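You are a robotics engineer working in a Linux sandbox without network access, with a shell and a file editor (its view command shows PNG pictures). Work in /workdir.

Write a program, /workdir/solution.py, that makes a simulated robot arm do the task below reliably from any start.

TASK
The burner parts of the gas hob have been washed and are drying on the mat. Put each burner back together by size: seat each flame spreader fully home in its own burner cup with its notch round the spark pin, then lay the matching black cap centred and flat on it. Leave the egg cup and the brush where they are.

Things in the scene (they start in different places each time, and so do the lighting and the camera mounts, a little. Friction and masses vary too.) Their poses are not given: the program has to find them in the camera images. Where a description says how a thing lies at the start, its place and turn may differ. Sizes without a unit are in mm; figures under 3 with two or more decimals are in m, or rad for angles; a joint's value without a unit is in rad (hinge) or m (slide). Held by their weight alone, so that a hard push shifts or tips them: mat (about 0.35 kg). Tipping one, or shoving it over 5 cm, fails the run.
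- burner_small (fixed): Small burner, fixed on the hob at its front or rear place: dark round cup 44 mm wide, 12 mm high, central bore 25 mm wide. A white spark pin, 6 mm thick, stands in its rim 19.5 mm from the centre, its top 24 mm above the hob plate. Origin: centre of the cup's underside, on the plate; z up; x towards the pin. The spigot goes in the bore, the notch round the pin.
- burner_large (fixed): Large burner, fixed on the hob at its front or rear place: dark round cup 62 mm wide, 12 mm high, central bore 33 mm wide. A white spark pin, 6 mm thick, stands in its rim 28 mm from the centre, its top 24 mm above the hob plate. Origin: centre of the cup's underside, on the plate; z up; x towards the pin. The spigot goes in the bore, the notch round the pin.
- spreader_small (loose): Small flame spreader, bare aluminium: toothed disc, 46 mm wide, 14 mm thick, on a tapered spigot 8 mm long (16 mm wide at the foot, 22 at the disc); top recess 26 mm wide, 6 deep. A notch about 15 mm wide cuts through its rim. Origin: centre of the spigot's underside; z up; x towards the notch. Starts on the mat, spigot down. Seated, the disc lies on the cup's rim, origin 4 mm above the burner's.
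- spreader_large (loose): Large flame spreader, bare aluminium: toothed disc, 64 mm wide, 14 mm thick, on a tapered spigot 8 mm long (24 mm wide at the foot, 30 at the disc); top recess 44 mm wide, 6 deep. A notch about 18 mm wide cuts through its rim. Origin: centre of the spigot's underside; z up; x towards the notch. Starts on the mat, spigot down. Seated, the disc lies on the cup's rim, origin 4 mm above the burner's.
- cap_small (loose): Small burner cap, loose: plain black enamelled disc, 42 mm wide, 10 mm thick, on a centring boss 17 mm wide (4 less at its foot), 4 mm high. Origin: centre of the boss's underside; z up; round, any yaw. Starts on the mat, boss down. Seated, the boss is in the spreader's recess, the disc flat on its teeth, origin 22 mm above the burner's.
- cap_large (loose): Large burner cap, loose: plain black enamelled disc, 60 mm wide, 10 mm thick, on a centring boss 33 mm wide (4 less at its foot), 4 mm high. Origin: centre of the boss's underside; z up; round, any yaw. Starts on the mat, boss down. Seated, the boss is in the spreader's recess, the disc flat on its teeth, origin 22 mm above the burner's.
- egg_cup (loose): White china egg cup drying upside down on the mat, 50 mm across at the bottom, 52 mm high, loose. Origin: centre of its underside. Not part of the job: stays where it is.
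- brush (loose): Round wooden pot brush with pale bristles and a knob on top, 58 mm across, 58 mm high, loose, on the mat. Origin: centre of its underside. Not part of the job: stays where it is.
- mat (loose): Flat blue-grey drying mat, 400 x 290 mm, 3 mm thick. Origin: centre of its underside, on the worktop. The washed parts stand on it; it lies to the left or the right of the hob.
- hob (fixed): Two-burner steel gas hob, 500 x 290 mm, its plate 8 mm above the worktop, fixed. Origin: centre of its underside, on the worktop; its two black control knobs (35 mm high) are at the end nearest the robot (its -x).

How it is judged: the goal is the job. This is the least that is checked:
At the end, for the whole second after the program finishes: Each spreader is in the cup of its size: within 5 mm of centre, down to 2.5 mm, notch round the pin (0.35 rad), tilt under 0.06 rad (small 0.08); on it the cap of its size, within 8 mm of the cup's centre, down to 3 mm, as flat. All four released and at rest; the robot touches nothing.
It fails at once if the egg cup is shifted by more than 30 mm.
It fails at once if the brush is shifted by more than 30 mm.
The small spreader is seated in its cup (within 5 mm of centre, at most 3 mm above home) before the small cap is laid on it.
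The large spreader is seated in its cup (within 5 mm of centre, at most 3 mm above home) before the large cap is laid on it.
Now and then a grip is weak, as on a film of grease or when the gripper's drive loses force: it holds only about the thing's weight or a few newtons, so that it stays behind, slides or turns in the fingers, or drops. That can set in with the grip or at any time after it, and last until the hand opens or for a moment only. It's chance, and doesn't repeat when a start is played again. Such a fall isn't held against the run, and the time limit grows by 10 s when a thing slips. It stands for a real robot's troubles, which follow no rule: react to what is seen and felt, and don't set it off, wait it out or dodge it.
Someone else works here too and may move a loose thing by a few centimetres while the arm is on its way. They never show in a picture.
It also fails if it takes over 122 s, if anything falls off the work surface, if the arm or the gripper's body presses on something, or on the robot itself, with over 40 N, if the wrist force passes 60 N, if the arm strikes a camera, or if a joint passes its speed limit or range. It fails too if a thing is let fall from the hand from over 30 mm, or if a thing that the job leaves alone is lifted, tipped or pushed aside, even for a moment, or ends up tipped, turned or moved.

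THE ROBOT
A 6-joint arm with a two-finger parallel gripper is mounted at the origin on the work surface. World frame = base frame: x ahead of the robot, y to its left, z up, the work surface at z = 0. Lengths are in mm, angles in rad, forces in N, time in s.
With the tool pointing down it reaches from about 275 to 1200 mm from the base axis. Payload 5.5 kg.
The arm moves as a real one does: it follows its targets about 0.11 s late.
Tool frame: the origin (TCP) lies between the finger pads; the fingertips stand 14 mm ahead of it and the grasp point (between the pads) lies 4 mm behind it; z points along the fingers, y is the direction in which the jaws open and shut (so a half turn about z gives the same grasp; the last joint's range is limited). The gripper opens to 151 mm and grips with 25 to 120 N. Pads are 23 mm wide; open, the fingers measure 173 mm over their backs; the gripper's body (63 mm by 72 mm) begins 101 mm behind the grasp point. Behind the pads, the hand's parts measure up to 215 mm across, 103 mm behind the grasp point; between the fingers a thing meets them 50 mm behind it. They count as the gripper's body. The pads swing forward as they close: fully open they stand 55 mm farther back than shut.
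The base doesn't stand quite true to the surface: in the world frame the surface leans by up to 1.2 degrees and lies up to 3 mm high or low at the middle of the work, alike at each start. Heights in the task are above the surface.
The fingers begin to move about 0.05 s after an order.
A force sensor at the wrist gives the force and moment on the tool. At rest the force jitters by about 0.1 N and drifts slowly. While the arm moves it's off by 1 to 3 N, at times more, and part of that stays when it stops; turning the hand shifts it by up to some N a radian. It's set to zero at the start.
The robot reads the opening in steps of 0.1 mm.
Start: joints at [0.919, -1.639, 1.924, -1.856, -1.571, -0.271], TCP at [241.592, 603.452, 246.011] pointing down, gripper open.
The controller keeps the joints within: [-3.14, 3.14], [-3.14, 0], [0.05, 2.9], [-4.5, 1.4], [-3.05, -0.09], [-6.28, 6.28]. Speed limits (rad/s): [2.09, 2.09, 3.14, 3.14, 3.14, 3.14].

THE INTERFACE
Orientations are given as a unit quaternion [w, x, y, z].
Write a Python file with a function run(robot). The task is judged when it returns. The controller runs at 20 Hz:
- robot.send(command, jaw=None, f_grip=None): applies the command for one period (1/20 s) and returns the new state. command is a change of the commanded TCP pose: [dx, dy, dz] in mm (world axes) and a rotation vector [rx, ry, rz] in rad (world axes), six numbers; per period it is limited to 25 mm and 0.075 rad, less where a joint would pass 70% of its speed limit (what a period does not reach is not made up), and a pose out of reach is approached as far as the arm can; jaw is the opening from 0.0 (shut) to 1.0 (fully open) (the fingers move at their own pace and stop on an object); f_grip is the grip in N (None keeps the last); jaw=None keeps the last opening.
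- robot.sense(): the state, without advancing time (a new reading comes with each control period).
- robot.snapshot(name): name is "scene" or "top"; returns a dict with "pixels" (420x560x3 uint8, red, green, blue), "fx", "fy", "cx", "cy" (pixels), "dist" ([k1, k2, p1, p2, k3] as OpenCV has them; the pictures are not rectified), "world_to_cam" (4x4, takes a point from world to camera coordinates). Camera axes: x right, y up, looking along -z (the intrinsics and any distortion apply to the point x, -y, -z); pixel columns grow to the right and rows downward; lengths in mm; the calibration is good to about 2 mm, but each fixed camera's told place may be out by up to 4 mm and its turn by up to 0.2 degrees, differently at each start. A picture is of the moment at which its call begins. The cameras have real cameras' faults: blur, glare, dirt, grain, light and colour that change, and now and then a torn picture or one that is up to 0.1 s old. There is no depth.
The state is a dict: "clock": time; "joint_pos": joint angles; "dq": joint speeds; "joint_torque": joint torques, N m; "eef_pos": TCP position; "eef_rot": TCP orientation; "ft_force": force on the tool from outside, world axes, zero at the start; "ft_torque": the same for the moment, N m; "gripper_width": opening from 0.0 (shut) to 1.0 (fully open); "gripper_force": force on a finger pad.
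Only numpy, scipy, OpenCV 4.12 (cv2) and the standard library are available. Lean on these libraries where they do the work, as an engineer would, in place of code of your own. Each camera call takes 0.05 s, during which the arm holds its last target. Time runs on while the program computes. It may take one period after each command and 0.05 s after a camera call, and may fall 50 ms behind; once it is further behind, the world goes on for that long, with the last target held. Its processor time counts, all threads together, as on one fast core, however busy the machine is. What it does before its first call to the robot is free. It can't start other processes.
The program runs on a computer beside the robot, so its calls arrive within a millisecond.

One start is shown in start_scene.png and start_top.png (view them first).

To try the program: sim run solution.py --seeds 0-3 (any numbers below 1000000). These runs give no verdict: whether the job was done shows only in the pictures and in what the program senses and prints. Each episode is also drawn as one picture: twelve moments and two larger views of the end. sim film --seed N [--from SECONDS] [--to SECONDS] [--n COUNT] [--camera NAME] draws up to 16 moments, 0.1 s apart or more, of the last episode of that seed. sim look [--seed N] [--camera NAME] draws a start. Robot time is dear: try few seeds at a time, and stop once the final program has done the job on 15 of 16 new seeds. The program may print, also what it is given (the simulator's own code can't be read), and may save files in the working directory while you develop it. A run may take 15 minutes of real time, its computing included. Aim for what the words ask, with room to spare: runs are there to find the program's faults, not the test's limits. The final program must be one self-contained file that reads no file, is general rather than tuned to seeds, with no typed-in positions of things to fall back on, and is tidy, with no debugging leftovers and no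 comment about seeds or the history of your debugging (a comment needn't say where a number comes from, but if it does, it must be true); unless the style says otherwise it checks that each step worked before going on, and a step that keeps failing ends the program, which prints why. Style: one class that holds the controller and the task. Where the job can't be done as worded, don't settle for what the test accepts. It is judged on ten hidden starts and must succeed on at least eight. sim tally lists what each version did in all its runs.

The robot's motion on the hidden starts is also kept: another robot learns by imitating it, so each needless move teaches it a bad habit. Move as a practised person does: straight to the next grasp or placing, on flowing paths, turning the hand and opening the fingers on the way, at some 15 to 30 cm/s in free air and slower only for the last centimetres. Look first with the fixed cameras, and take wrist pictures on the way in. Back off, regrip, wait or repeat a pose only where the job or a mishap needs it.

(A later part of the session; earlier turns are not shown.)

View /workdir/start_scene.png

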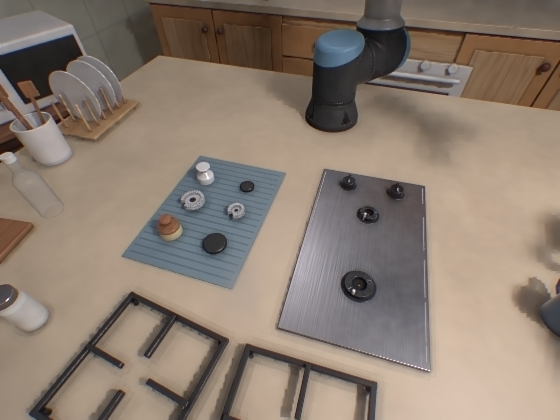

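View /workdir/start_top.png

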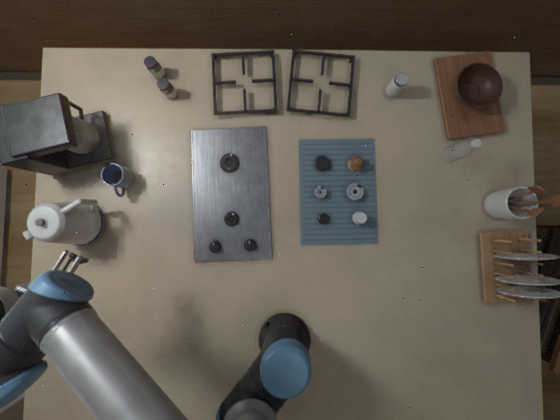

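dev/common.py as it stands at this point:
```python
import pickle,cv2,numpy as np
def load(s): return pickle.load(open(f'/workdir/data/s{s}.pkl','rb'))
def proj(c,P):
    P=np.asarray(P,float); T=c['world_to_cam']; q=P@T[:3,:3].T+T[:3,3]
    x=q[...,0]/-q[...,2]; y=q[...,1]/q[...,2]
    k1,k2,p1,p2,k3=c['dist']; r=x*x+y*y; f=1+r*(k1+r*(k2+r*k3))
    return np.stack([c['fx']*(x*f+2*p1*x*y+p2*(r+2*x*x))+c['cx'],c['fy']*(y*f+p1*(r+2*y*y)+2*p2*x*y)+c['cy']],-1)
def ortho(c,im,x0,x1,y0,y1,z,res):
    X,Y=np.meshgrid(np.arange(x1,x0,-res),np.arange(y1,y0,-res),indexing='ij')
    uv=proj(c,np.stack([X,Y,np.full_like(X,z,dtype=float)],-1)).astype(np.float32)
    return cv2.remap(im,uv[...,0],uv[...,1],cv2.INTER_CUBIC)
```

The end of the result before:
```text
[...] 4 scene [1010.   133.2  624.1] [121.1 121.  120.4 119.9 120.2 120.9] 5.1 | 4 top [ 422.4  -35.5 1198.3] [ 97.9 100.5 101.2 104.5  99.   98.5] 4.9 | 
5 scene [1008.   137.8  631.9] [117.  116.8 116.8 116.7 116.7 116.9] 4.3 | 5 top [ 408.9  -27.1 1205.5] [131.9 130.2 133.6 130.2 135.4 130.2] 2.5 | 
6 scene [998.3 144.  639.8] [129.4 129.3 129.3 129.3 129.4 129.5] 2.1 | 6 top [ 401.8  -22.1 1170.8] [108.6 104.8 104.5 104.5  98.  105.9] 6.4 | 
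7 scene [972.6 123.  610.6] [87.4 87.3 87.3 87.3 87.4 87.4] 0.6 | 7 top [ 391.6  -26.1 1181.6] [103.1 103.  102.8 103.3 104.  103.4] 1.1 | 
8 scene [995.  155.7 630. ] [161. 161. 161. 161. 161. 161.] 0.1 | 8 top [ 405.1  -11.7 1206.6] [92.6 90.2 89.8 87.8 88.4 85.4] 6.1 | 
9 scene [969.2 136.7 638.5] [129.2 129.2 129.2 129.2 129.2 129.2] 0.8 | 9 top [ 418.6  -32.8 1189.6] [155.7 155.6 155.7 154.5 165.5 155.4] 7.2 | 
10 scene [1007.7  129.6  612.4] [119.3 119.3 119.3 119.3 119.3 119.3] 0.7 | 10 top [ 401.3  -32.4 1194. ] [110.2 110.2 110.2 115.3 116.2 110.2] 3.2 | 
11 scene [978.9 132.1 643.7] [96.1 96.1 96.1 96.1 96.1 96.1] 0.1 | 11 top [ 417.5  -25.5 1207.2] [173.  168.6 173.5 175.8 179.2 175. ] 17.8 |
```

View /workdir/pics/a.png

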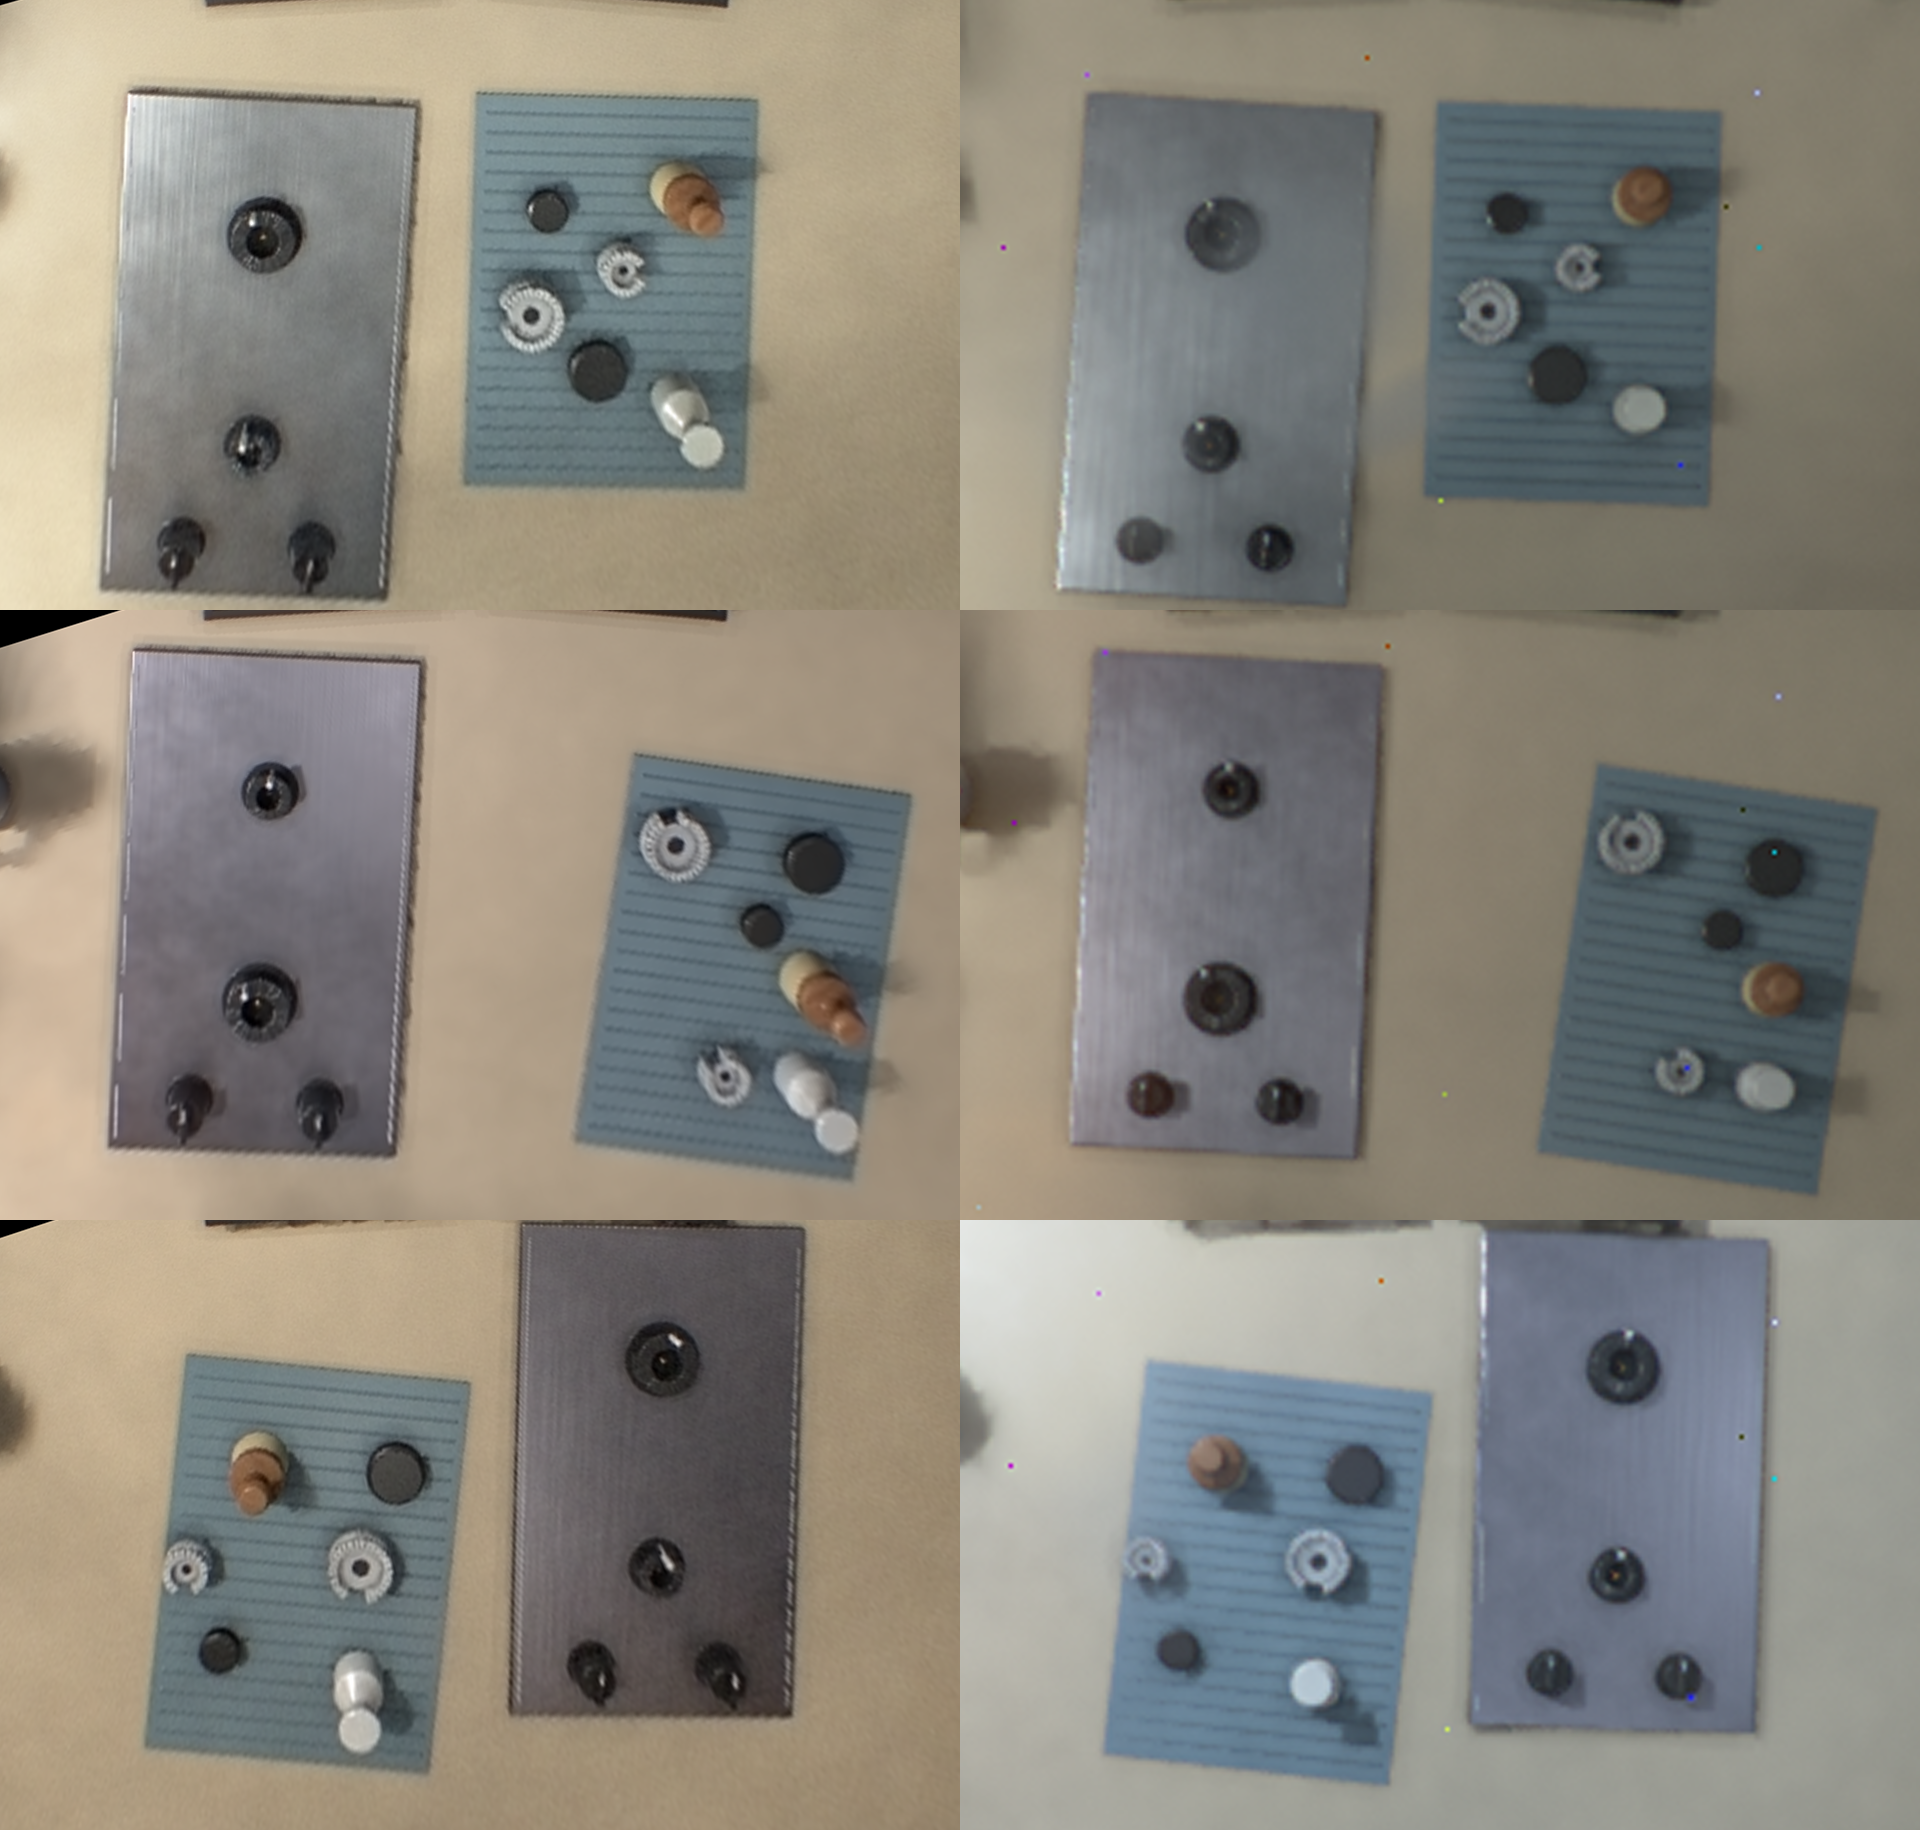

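```bash
cd /workdir; cat > dev/v2.py <<'E'
import sys; sys.path.insert(0,'dev')
from common import *
rows=[]
for s,(u0,v0),(u1,v1) in ((8,(120,160),(330,170)),(7,(270,170),(130,130))):
    d=load(s); im=d['scene'][0]['pixels'][...,::-1]
    rows.append(cv2.resize(np.hstack([im[v0:v0+140,u0:u0+160],im[v1:v1+140,u1:u1+110]]),None,fx=7,fy=7,interpolation=cv2.INTER_NEAREST))
cv2.imwrite('pics/a.png',np.vstack(rows))
E
python3 dev/v2.py; sim look --seed 8 --camera wrist; sim look --seed 8; ls pics
```

View /workdir/pics/a.png

```text
picture: /workdir/pics/look_2.png
a.png
all_scene.png
all_top.png
look_2.png
refused: cameras: scene, top
```

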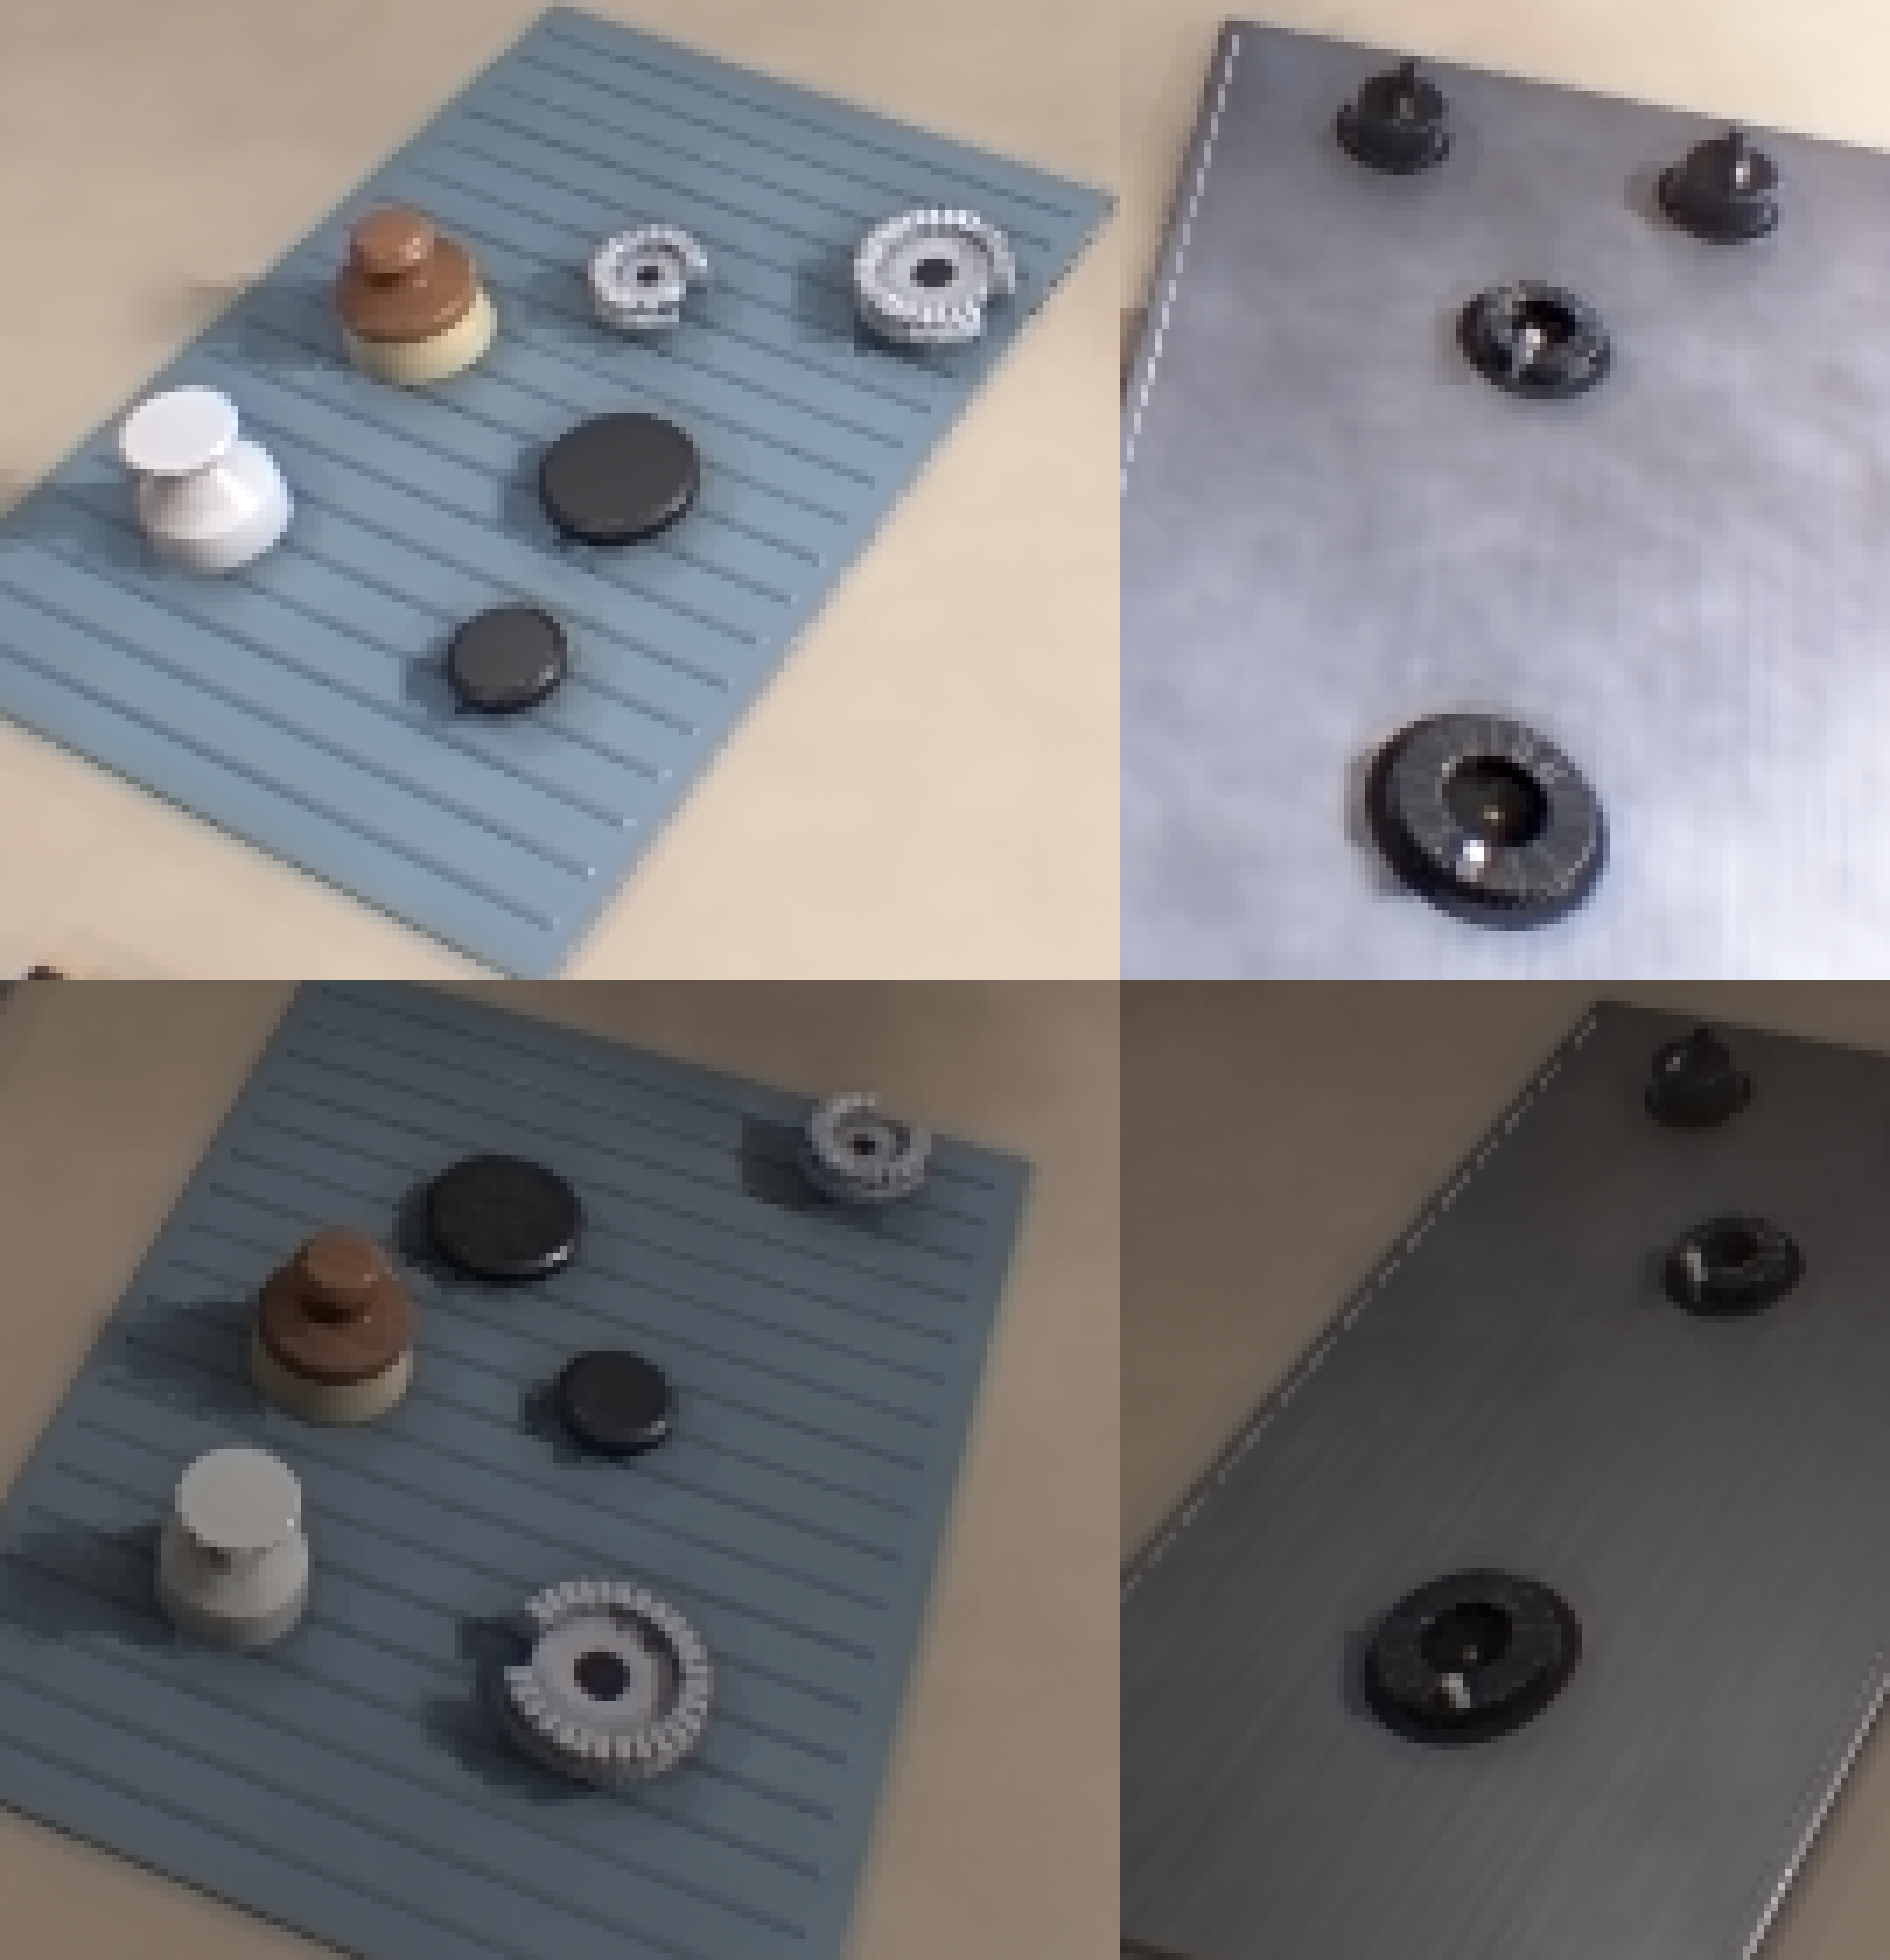

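```bash
cd /workdir; cat > dev/probe.py <<'E'
import pickle, numpy as np
from scipy.spatial.transform import Rotation as Ro
def rot(q): return Ro.from_quat([q[1],q[2],q[3],q[0]])
def down(yaw): # tool x axis along yaw
    return Ro.from_euler('z',yaw)*Ro.from_euler('x',np.pi)
def run(robot):
    np.set_printoptions(precision=2,suppress=True)
    s=robot.sense(); C={'p':s['eef_pos'].copy(),'r':rot(s['eef_rot'])}; log=[]; pics=[]
    def send(p,r,jaw=None):
        s=robot.send(np.r_[p-C['p'],(r*C['r'].inv()).as_rotvec()],jaw=jaw); C['p']=p.copy();C['r']=r
        log.append(dict(s,cmd=p.copy())); return s
    def move(p,yaw=0,jaw=None,v=250):
        p=np.array(p,float); p0,r0=C['p'],C['r']; w=(down(yaw)*r0.inv()).as_rotvec()
        n=int(max(np.linalg.norm(p-p0)/v*1.5,np.linalg.norm(w)/0.9,0.3)*20)+1
        for i in range(1,n+1):
            t=i/n; t=t*t*(3-2*t); send(p0+(p-p0)*t,Ro.from_rotvec(w*t)*r0,jaw)
    def wait(n):
        for i in range(n): s=send(C['p'],C['r'])
        return s
    def touch(x,y,z0,jaw):
        move([x,y,z0],0,jaw); s=wait(8); f0=s['ft_force']
        print('err',s['eef_pos']-C['p'],'f0',f0,'w',s['gripper_width']*151)
        for i in range(200):
            s=send(C['p']-[0,0,0.4],C['r'])
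            if (s['ft_force']-f0)[2]>3: break
        print('touch',jaw,s['eef_pos'],C['p'],s['ft_force']-f0); s=wait(6)
        print('   settle',s['eef_pos'],s['ft_force']-f0, s['gripper_width']*151,s['gripper_force'])
        move([x,y,z0+5],0)
    move([400,300,200],0,0.0)
    move([400,-20,100]); 
    touch(330,-20,26,0.0)
    touch(760,-20,26,0.0)
    move([760,-20,100]);move([770,-330,100]); touch(770,-330,26,0.0)
    move([770,-330,100]);move([740,300,100]);touch(740,300,34,0.0)
    move([740,300,70]);move([420,310,70]);touch(420,310,34,0.0)
    move([420,310,70]);move([540,210,70]);touch(540,210,32,0.0)
    z=C['p'][2]-5
    for w,dz in ((42,6),(62,10),(85,16),(110,28)):
        touch(540,210,32-dz+4,w/151)
    move([540,210,80],0,0.5)
    for w in (46,64,90):
        for yaw in (0,np.pi/2):
            move([700,130,100],yaw,w/151); wait(8); pics.append((robot.sense(),robot.snapshot('scene'),robot.snapshot('top')))
    pickle.dump((log,pics),open('/workdir/data/probe.pkl','wb'))
E
sim run dev/probe.py --seeds 4
```

```text
seed 4: ran (56.85 s)
  peaks (forces smoothed over 0.04 s; joint_speed as a share of its limit): {'wrist_N': 55.54, 'joint_speed': 0.42}
  printed:
    err [ 0.01 -0.01  0.01] f0 [0.3  2.57 0.07] w -0.0
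    touch 0.0 [330.09 -20.09  13.39] [330.  -20.   12.4] [-10.68   5.58  24.28]
       settle [330.23 -20.26  13.29] [-24.21  12.91  48.4 ] 0.0 24.048749436624348
    err [0. 0. 0.] f0 [-0.    2.38  0.26] w -0.0
    touch 0.0 [760.06 -20.    15.33] [760.  -20.   14.4] [-5.63  1.47 11.91]
       settle [760.12 -19.98  15.25] [-11.61   2.26  21.  ] 0.0 10.577788647206035
    err [-0.    0.   -0.01] f0 [0.18 2.4  0.42] w -0.0
    touch 0.0 [ 770.06 -330.06   10.64] [ 770.  -330.     9.6] [-5.96  3.4  12.64]
       settle [ 770.11 -330.12   10.59] [-10.01   5.31  19.35] 0.0 9.82297204211136
    err [-0.03 -0.   -0.03] f0 [0.09 2.24 0.15] w -0.0
    touch 0.0 [740.06 300.09  28.22] [740.  300.   27.2] [-6.42  0.14 12.49]
       settle [740.11 300.17  28.15] [-11.54  -1.73  19.89] 0.0 10.070051851216704
    err [-0.01  0.   -0.  ] f0 [-0.07  2.58 -0.02] w 0.0
    touch 0.0 [420.01 310.01  26.81] [420. 310.  26.] [-1.79  0.7   6.98]
       settle [420.13 310.2   26.65] [-14.66  -4.24  29.14] 0.0 14.594062141841277
    err [-0.02  0.   -0.  ] f0 [0.16 2.25 0.05] w -0.0
    touch 0.0 [540.06 210.07  25.73] [540.  210.   24.8] [-8.49  0.71 18.17]
       settle [540.14 210.14  25.64] [-18.51  -1.49  34.2 ] 0.0 17.061954278033227
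    err [-0.01  0.    0.  ] f0 [0.24 2.34 0.09] w 41.93253978779842
    touch 0.2781456953642384 [540.02 210.01  23.21] [540.  210.   22.4] [-3.09  0.02  9.05]
       settle [540.14 210.11  23.07] [-14.48  -2.4   26.68] 42.07372679045094 13.455673354910687
    err [0. 0. 0.] f0 [0.39 2.38 0.11] w 61.98109416445624
    touch 0.4105960264900662 [540.08 210.05  19.76] [540.  210.   18.8] [-9.7  -1.68 19.53]
       settle [540.19 210.12  19.66] [-18.92  -4.09  34.64] 61.98109416445624 17.48827027506195
    err [-0.01  0.01  0.  ] f0 [0.12 2.24 0.04] w 84.994575596817
    touch 0.5629139072847682 [540.   210.01  14.  ] [540.  210.   13.2] [-1.58 -0.04  6.3 ]
       settle [540.15 210.08  13.84] [-14.06  -3.91  26.24] 84.994575596817 13.19418873405084
    err [-0. -0.  0.] f0 [0.36 2.34 0.17] w 109.984675066313
    touch 0.7284768211920529 [540.01 210.     4.4 ] [540.  210.    3.6] [-1.34 -0.3   4.12]
       settle [540.16 210.06   4.21] [-13.8   -5.24  25.44] 109.984675066313 12.93466773466207
seed 4 drawn, picture: /workdir/pics/film_13_4.png
1 run
```

```bash
cd /workdir; cat > dev/v3.py <<'E'
import sys; sys.path.insert(0,'dev')
from common import *
log,pics=pickle.load(open('data/probe.pkl','rb'))
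t=[]
for s,c,tp in pics:
    im=c['pixels'][...,::-1].copy(); u,v=proj(c,s['eef_pos']).astype(int)
    im=cv2.resize(im,None,fx=4,fy=4,interpolation=cv2.INTER_CUBIC)
    yaw=len(t)%2*np.pi/2; a=np.array([-np.sin(yaw),np.cos(yaw),0])
    for h in range(-20,161,20):
        for y in range(-100,101,20):
            p=(proj(c,s['eef_pos']+a*y+[0,0,h])+.5)*4
            cv2.circle(im,tuple(p.astype(int)),2,(0,0,255) if h==0 or y==0 else (0,255,0),-1)
    t.append(im[max(v-150,0)*4:][:190*4,(u-75)*4:(u+75)*4])
cv2.imwrite('pics/a.png',np.vstack([np.hstack(t[0::2]),np.hstack(t[1::2])]))
np.set_printoptions(precision=2,suppress=True)
for l in log[0:50:2]: print(l['clock'],l['cmd'],l['eef_pos'],l['ft_force'],round(l['gripper_width']*151,1))
i=[k for k,l in enumerate(log) if l['ft_force'][2]>10][0]
for l in log[i-4:i+12]: print(l['clock'],l['cmd'],l['eef_pos'],l['ft_force'])
# lag filter
c=np.array([l['cmd'] for l in log]); p=np.array([l['eef_pos'] for l in log]); K=8
A=np.stack([c[K-k:len(c)-k]-c[K:] for k in range(1,K)],-1).reshape(-1,K-1); b=(p[K:]-c[K:]).ravel()
w=np.linalg.lstsq(A,b,rcond=None)[0]; print(1-w.sum(),w,np.abs(A@w-b).max())
E
python3 dev/v3.py
```

View /workdir/pics/a.png

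View /workdir/pics/film_13_4.png

```text
0.05 [241.85 602.94 245.93] [241.63 603.42 246.01] [-0.1   0.15 -0.05] 150.9
0.15 [243.9  599.03 245.34] [242.18 602.38 245.87] [0.13 0.36 0.66] 141.0
0.25 [247.79 591.57 244.21] [244.28 598.35 245.24] [-0.55  0.45  0.76] 127.1
0.35 [253.32 580.97 242.6 ] [248.18 590.92 244.12] [-0.69  0.72  0.1 ] 109.8
0.45 [260.29 567.62 240.57] [253.68 580.3  242.44] [-0.55  1.79  0.2 ] 89.7
0.55 [268.49 551.91 238.19] [260.7  567.04 240.52] [-1.19  0.99 -1.02] 72.6
0.65 [277.72 534.23 235.51] [268.91 551.38 238.15] [-0.25  0.71  0.13] 56.6
0.75 [287.77 514.98 232.59] [278.15 533.74 235.5 ] [-1.17  1.68 -0.17] 40.5
0.85 [298.44 494.55 229.5 ] [288.19 514.55 232.59] [-0.33  2.19 -0.21] 24.6
0.95 [309.51 473.33 226.28] [298.85 494.18 229.51] [ 0.16  1.08 -1.36] 8.5
1.05 [320.79 451.73 223.  ] [309.9  473.03 226.3 ] [0.14 2.55 0.7 ] 0.0
1.15 [332.07 430.12 219.73] [321.17 451.49 223.04] [-0.29  1.91  0.94] 0.0
1.25 [343.15 408.9  216.51] [332.4  429.96 219.76] [ 0.16  1.64 -0.19] 0.0
1.35 [353.82 388.47 213.41] [343.42 408.82 216.54] [ 0.51  1.57 -0.45] 0.0
1.45 [363.87 369.22 210.49] [354.03 388.48 213.45] [ 1.38  1.77 -0.75] 0.0
1.55 [373.09 351.54 207.81] [364.05 369.34 210.6 ] [-0.12  1.14 -0.72] 0.0
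1.65 [381.3  335.83 205.43] [373.17 351.73 207.87] [-0.57  0.81  0.43] 0.0
1.75 [388.27 322.48 203.41] [381.29 336.1  205.49] [ 1.04  0.8  -0.37] 0.0
1.85 [393.8  311.88 201.8 ] [388.17 322.84 203.46] [ 0.91  2.44 -0.16] 0.0
1.95 [397.69 304.42 200.67] [393.62 312.34 201.87] [0.04 1.77 0.75] 0.0
2.05 [399.73 300.51 200.08] [397.43 304.98 200.75] [0.38 2.17 0.32] 0.0
2.15 [400.   299.44 199.82] [399.41 301.11 200.15] [0.1  2.68 0.02] 0.0
2.25 [400.   295.11 198.47] [399.97 298.95 199.68] [-0.07  3.12  0.18] -0.0
2.35 [400.   286.88 195.9 ] [400.06 294.35 198.28] [0.66 3.18 0.17] -0.0
2.45 [400.   275.2  192.25] [400.09 286.13 195.73] [0.29 2.88 0.74] -0.0
6.7 [330. -20.  14.] [330.01 -20.    14.8 ] [0.31 2.09 0.13]
6.75 [330.  -20.   13.6] [330.   -20.    14.39] [0.23 2.29 0.09]
6.8 [330.  -20.   13.2] [330.   -19.99  13.99] [0.21 2.53 0.21]
6.85 [330.  -20.   12.8] [330.  -20.   13.6] [0.09 2.53 0.95]
6.9 [330.  -20.   12.4] [330.09 -20.09  13.39] [-10.39   8.14  24.35]
6.95 [330.  -20.   12.4] [330.16 -20.18  13.31] [-18.57  12.72  40.31]
7.0 [330.  -20.   12.4] [330.2  -20.24  13.3 ] [-22.19  14.54  45.87]
7.05 [330.  -20.   12.4] [330.22 -20.25  13.29] [-23.43  15.42  47.9 ]
7.1 [330.  -20.   12.4] [330.23 -20.26  13.3 ] [-23.84  15.29  48.33]
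7.15 [330.  -20.   12.4] [330.23 -20.26  13.3 ] [-23.87  15.44  48.49]
7.2 [330.  -20.   12.4] [330.23 -20.26  13.29] [-23.92  15.48  48.46]
7.25 [330.   -20.    13.43] [330.21 -20.25  13.32] [-21.53  14.26  42.82]
7.3 [330.   -20.    16.09] [330.1  -20.14  13.57] [-5.08  5.28  8.57]
7.35 [330.   -20.    19.72] [329.99 -19.99  14.58] [ 0.47  2.27 -0.95]
7.4 [330.   -20.    23.68] [329.88 -19.9   16.88] [ 0.24  2.39 -0.61]
7.45 [330.   -20.    27.31] [329.88 -19.91  20.11] [-0.13  2.42 -0.41]
0.11319432121216055 [ 0.13  0.54  0.1   0.11  0.02 -0.03  0.01] 0.9893112488321467
```

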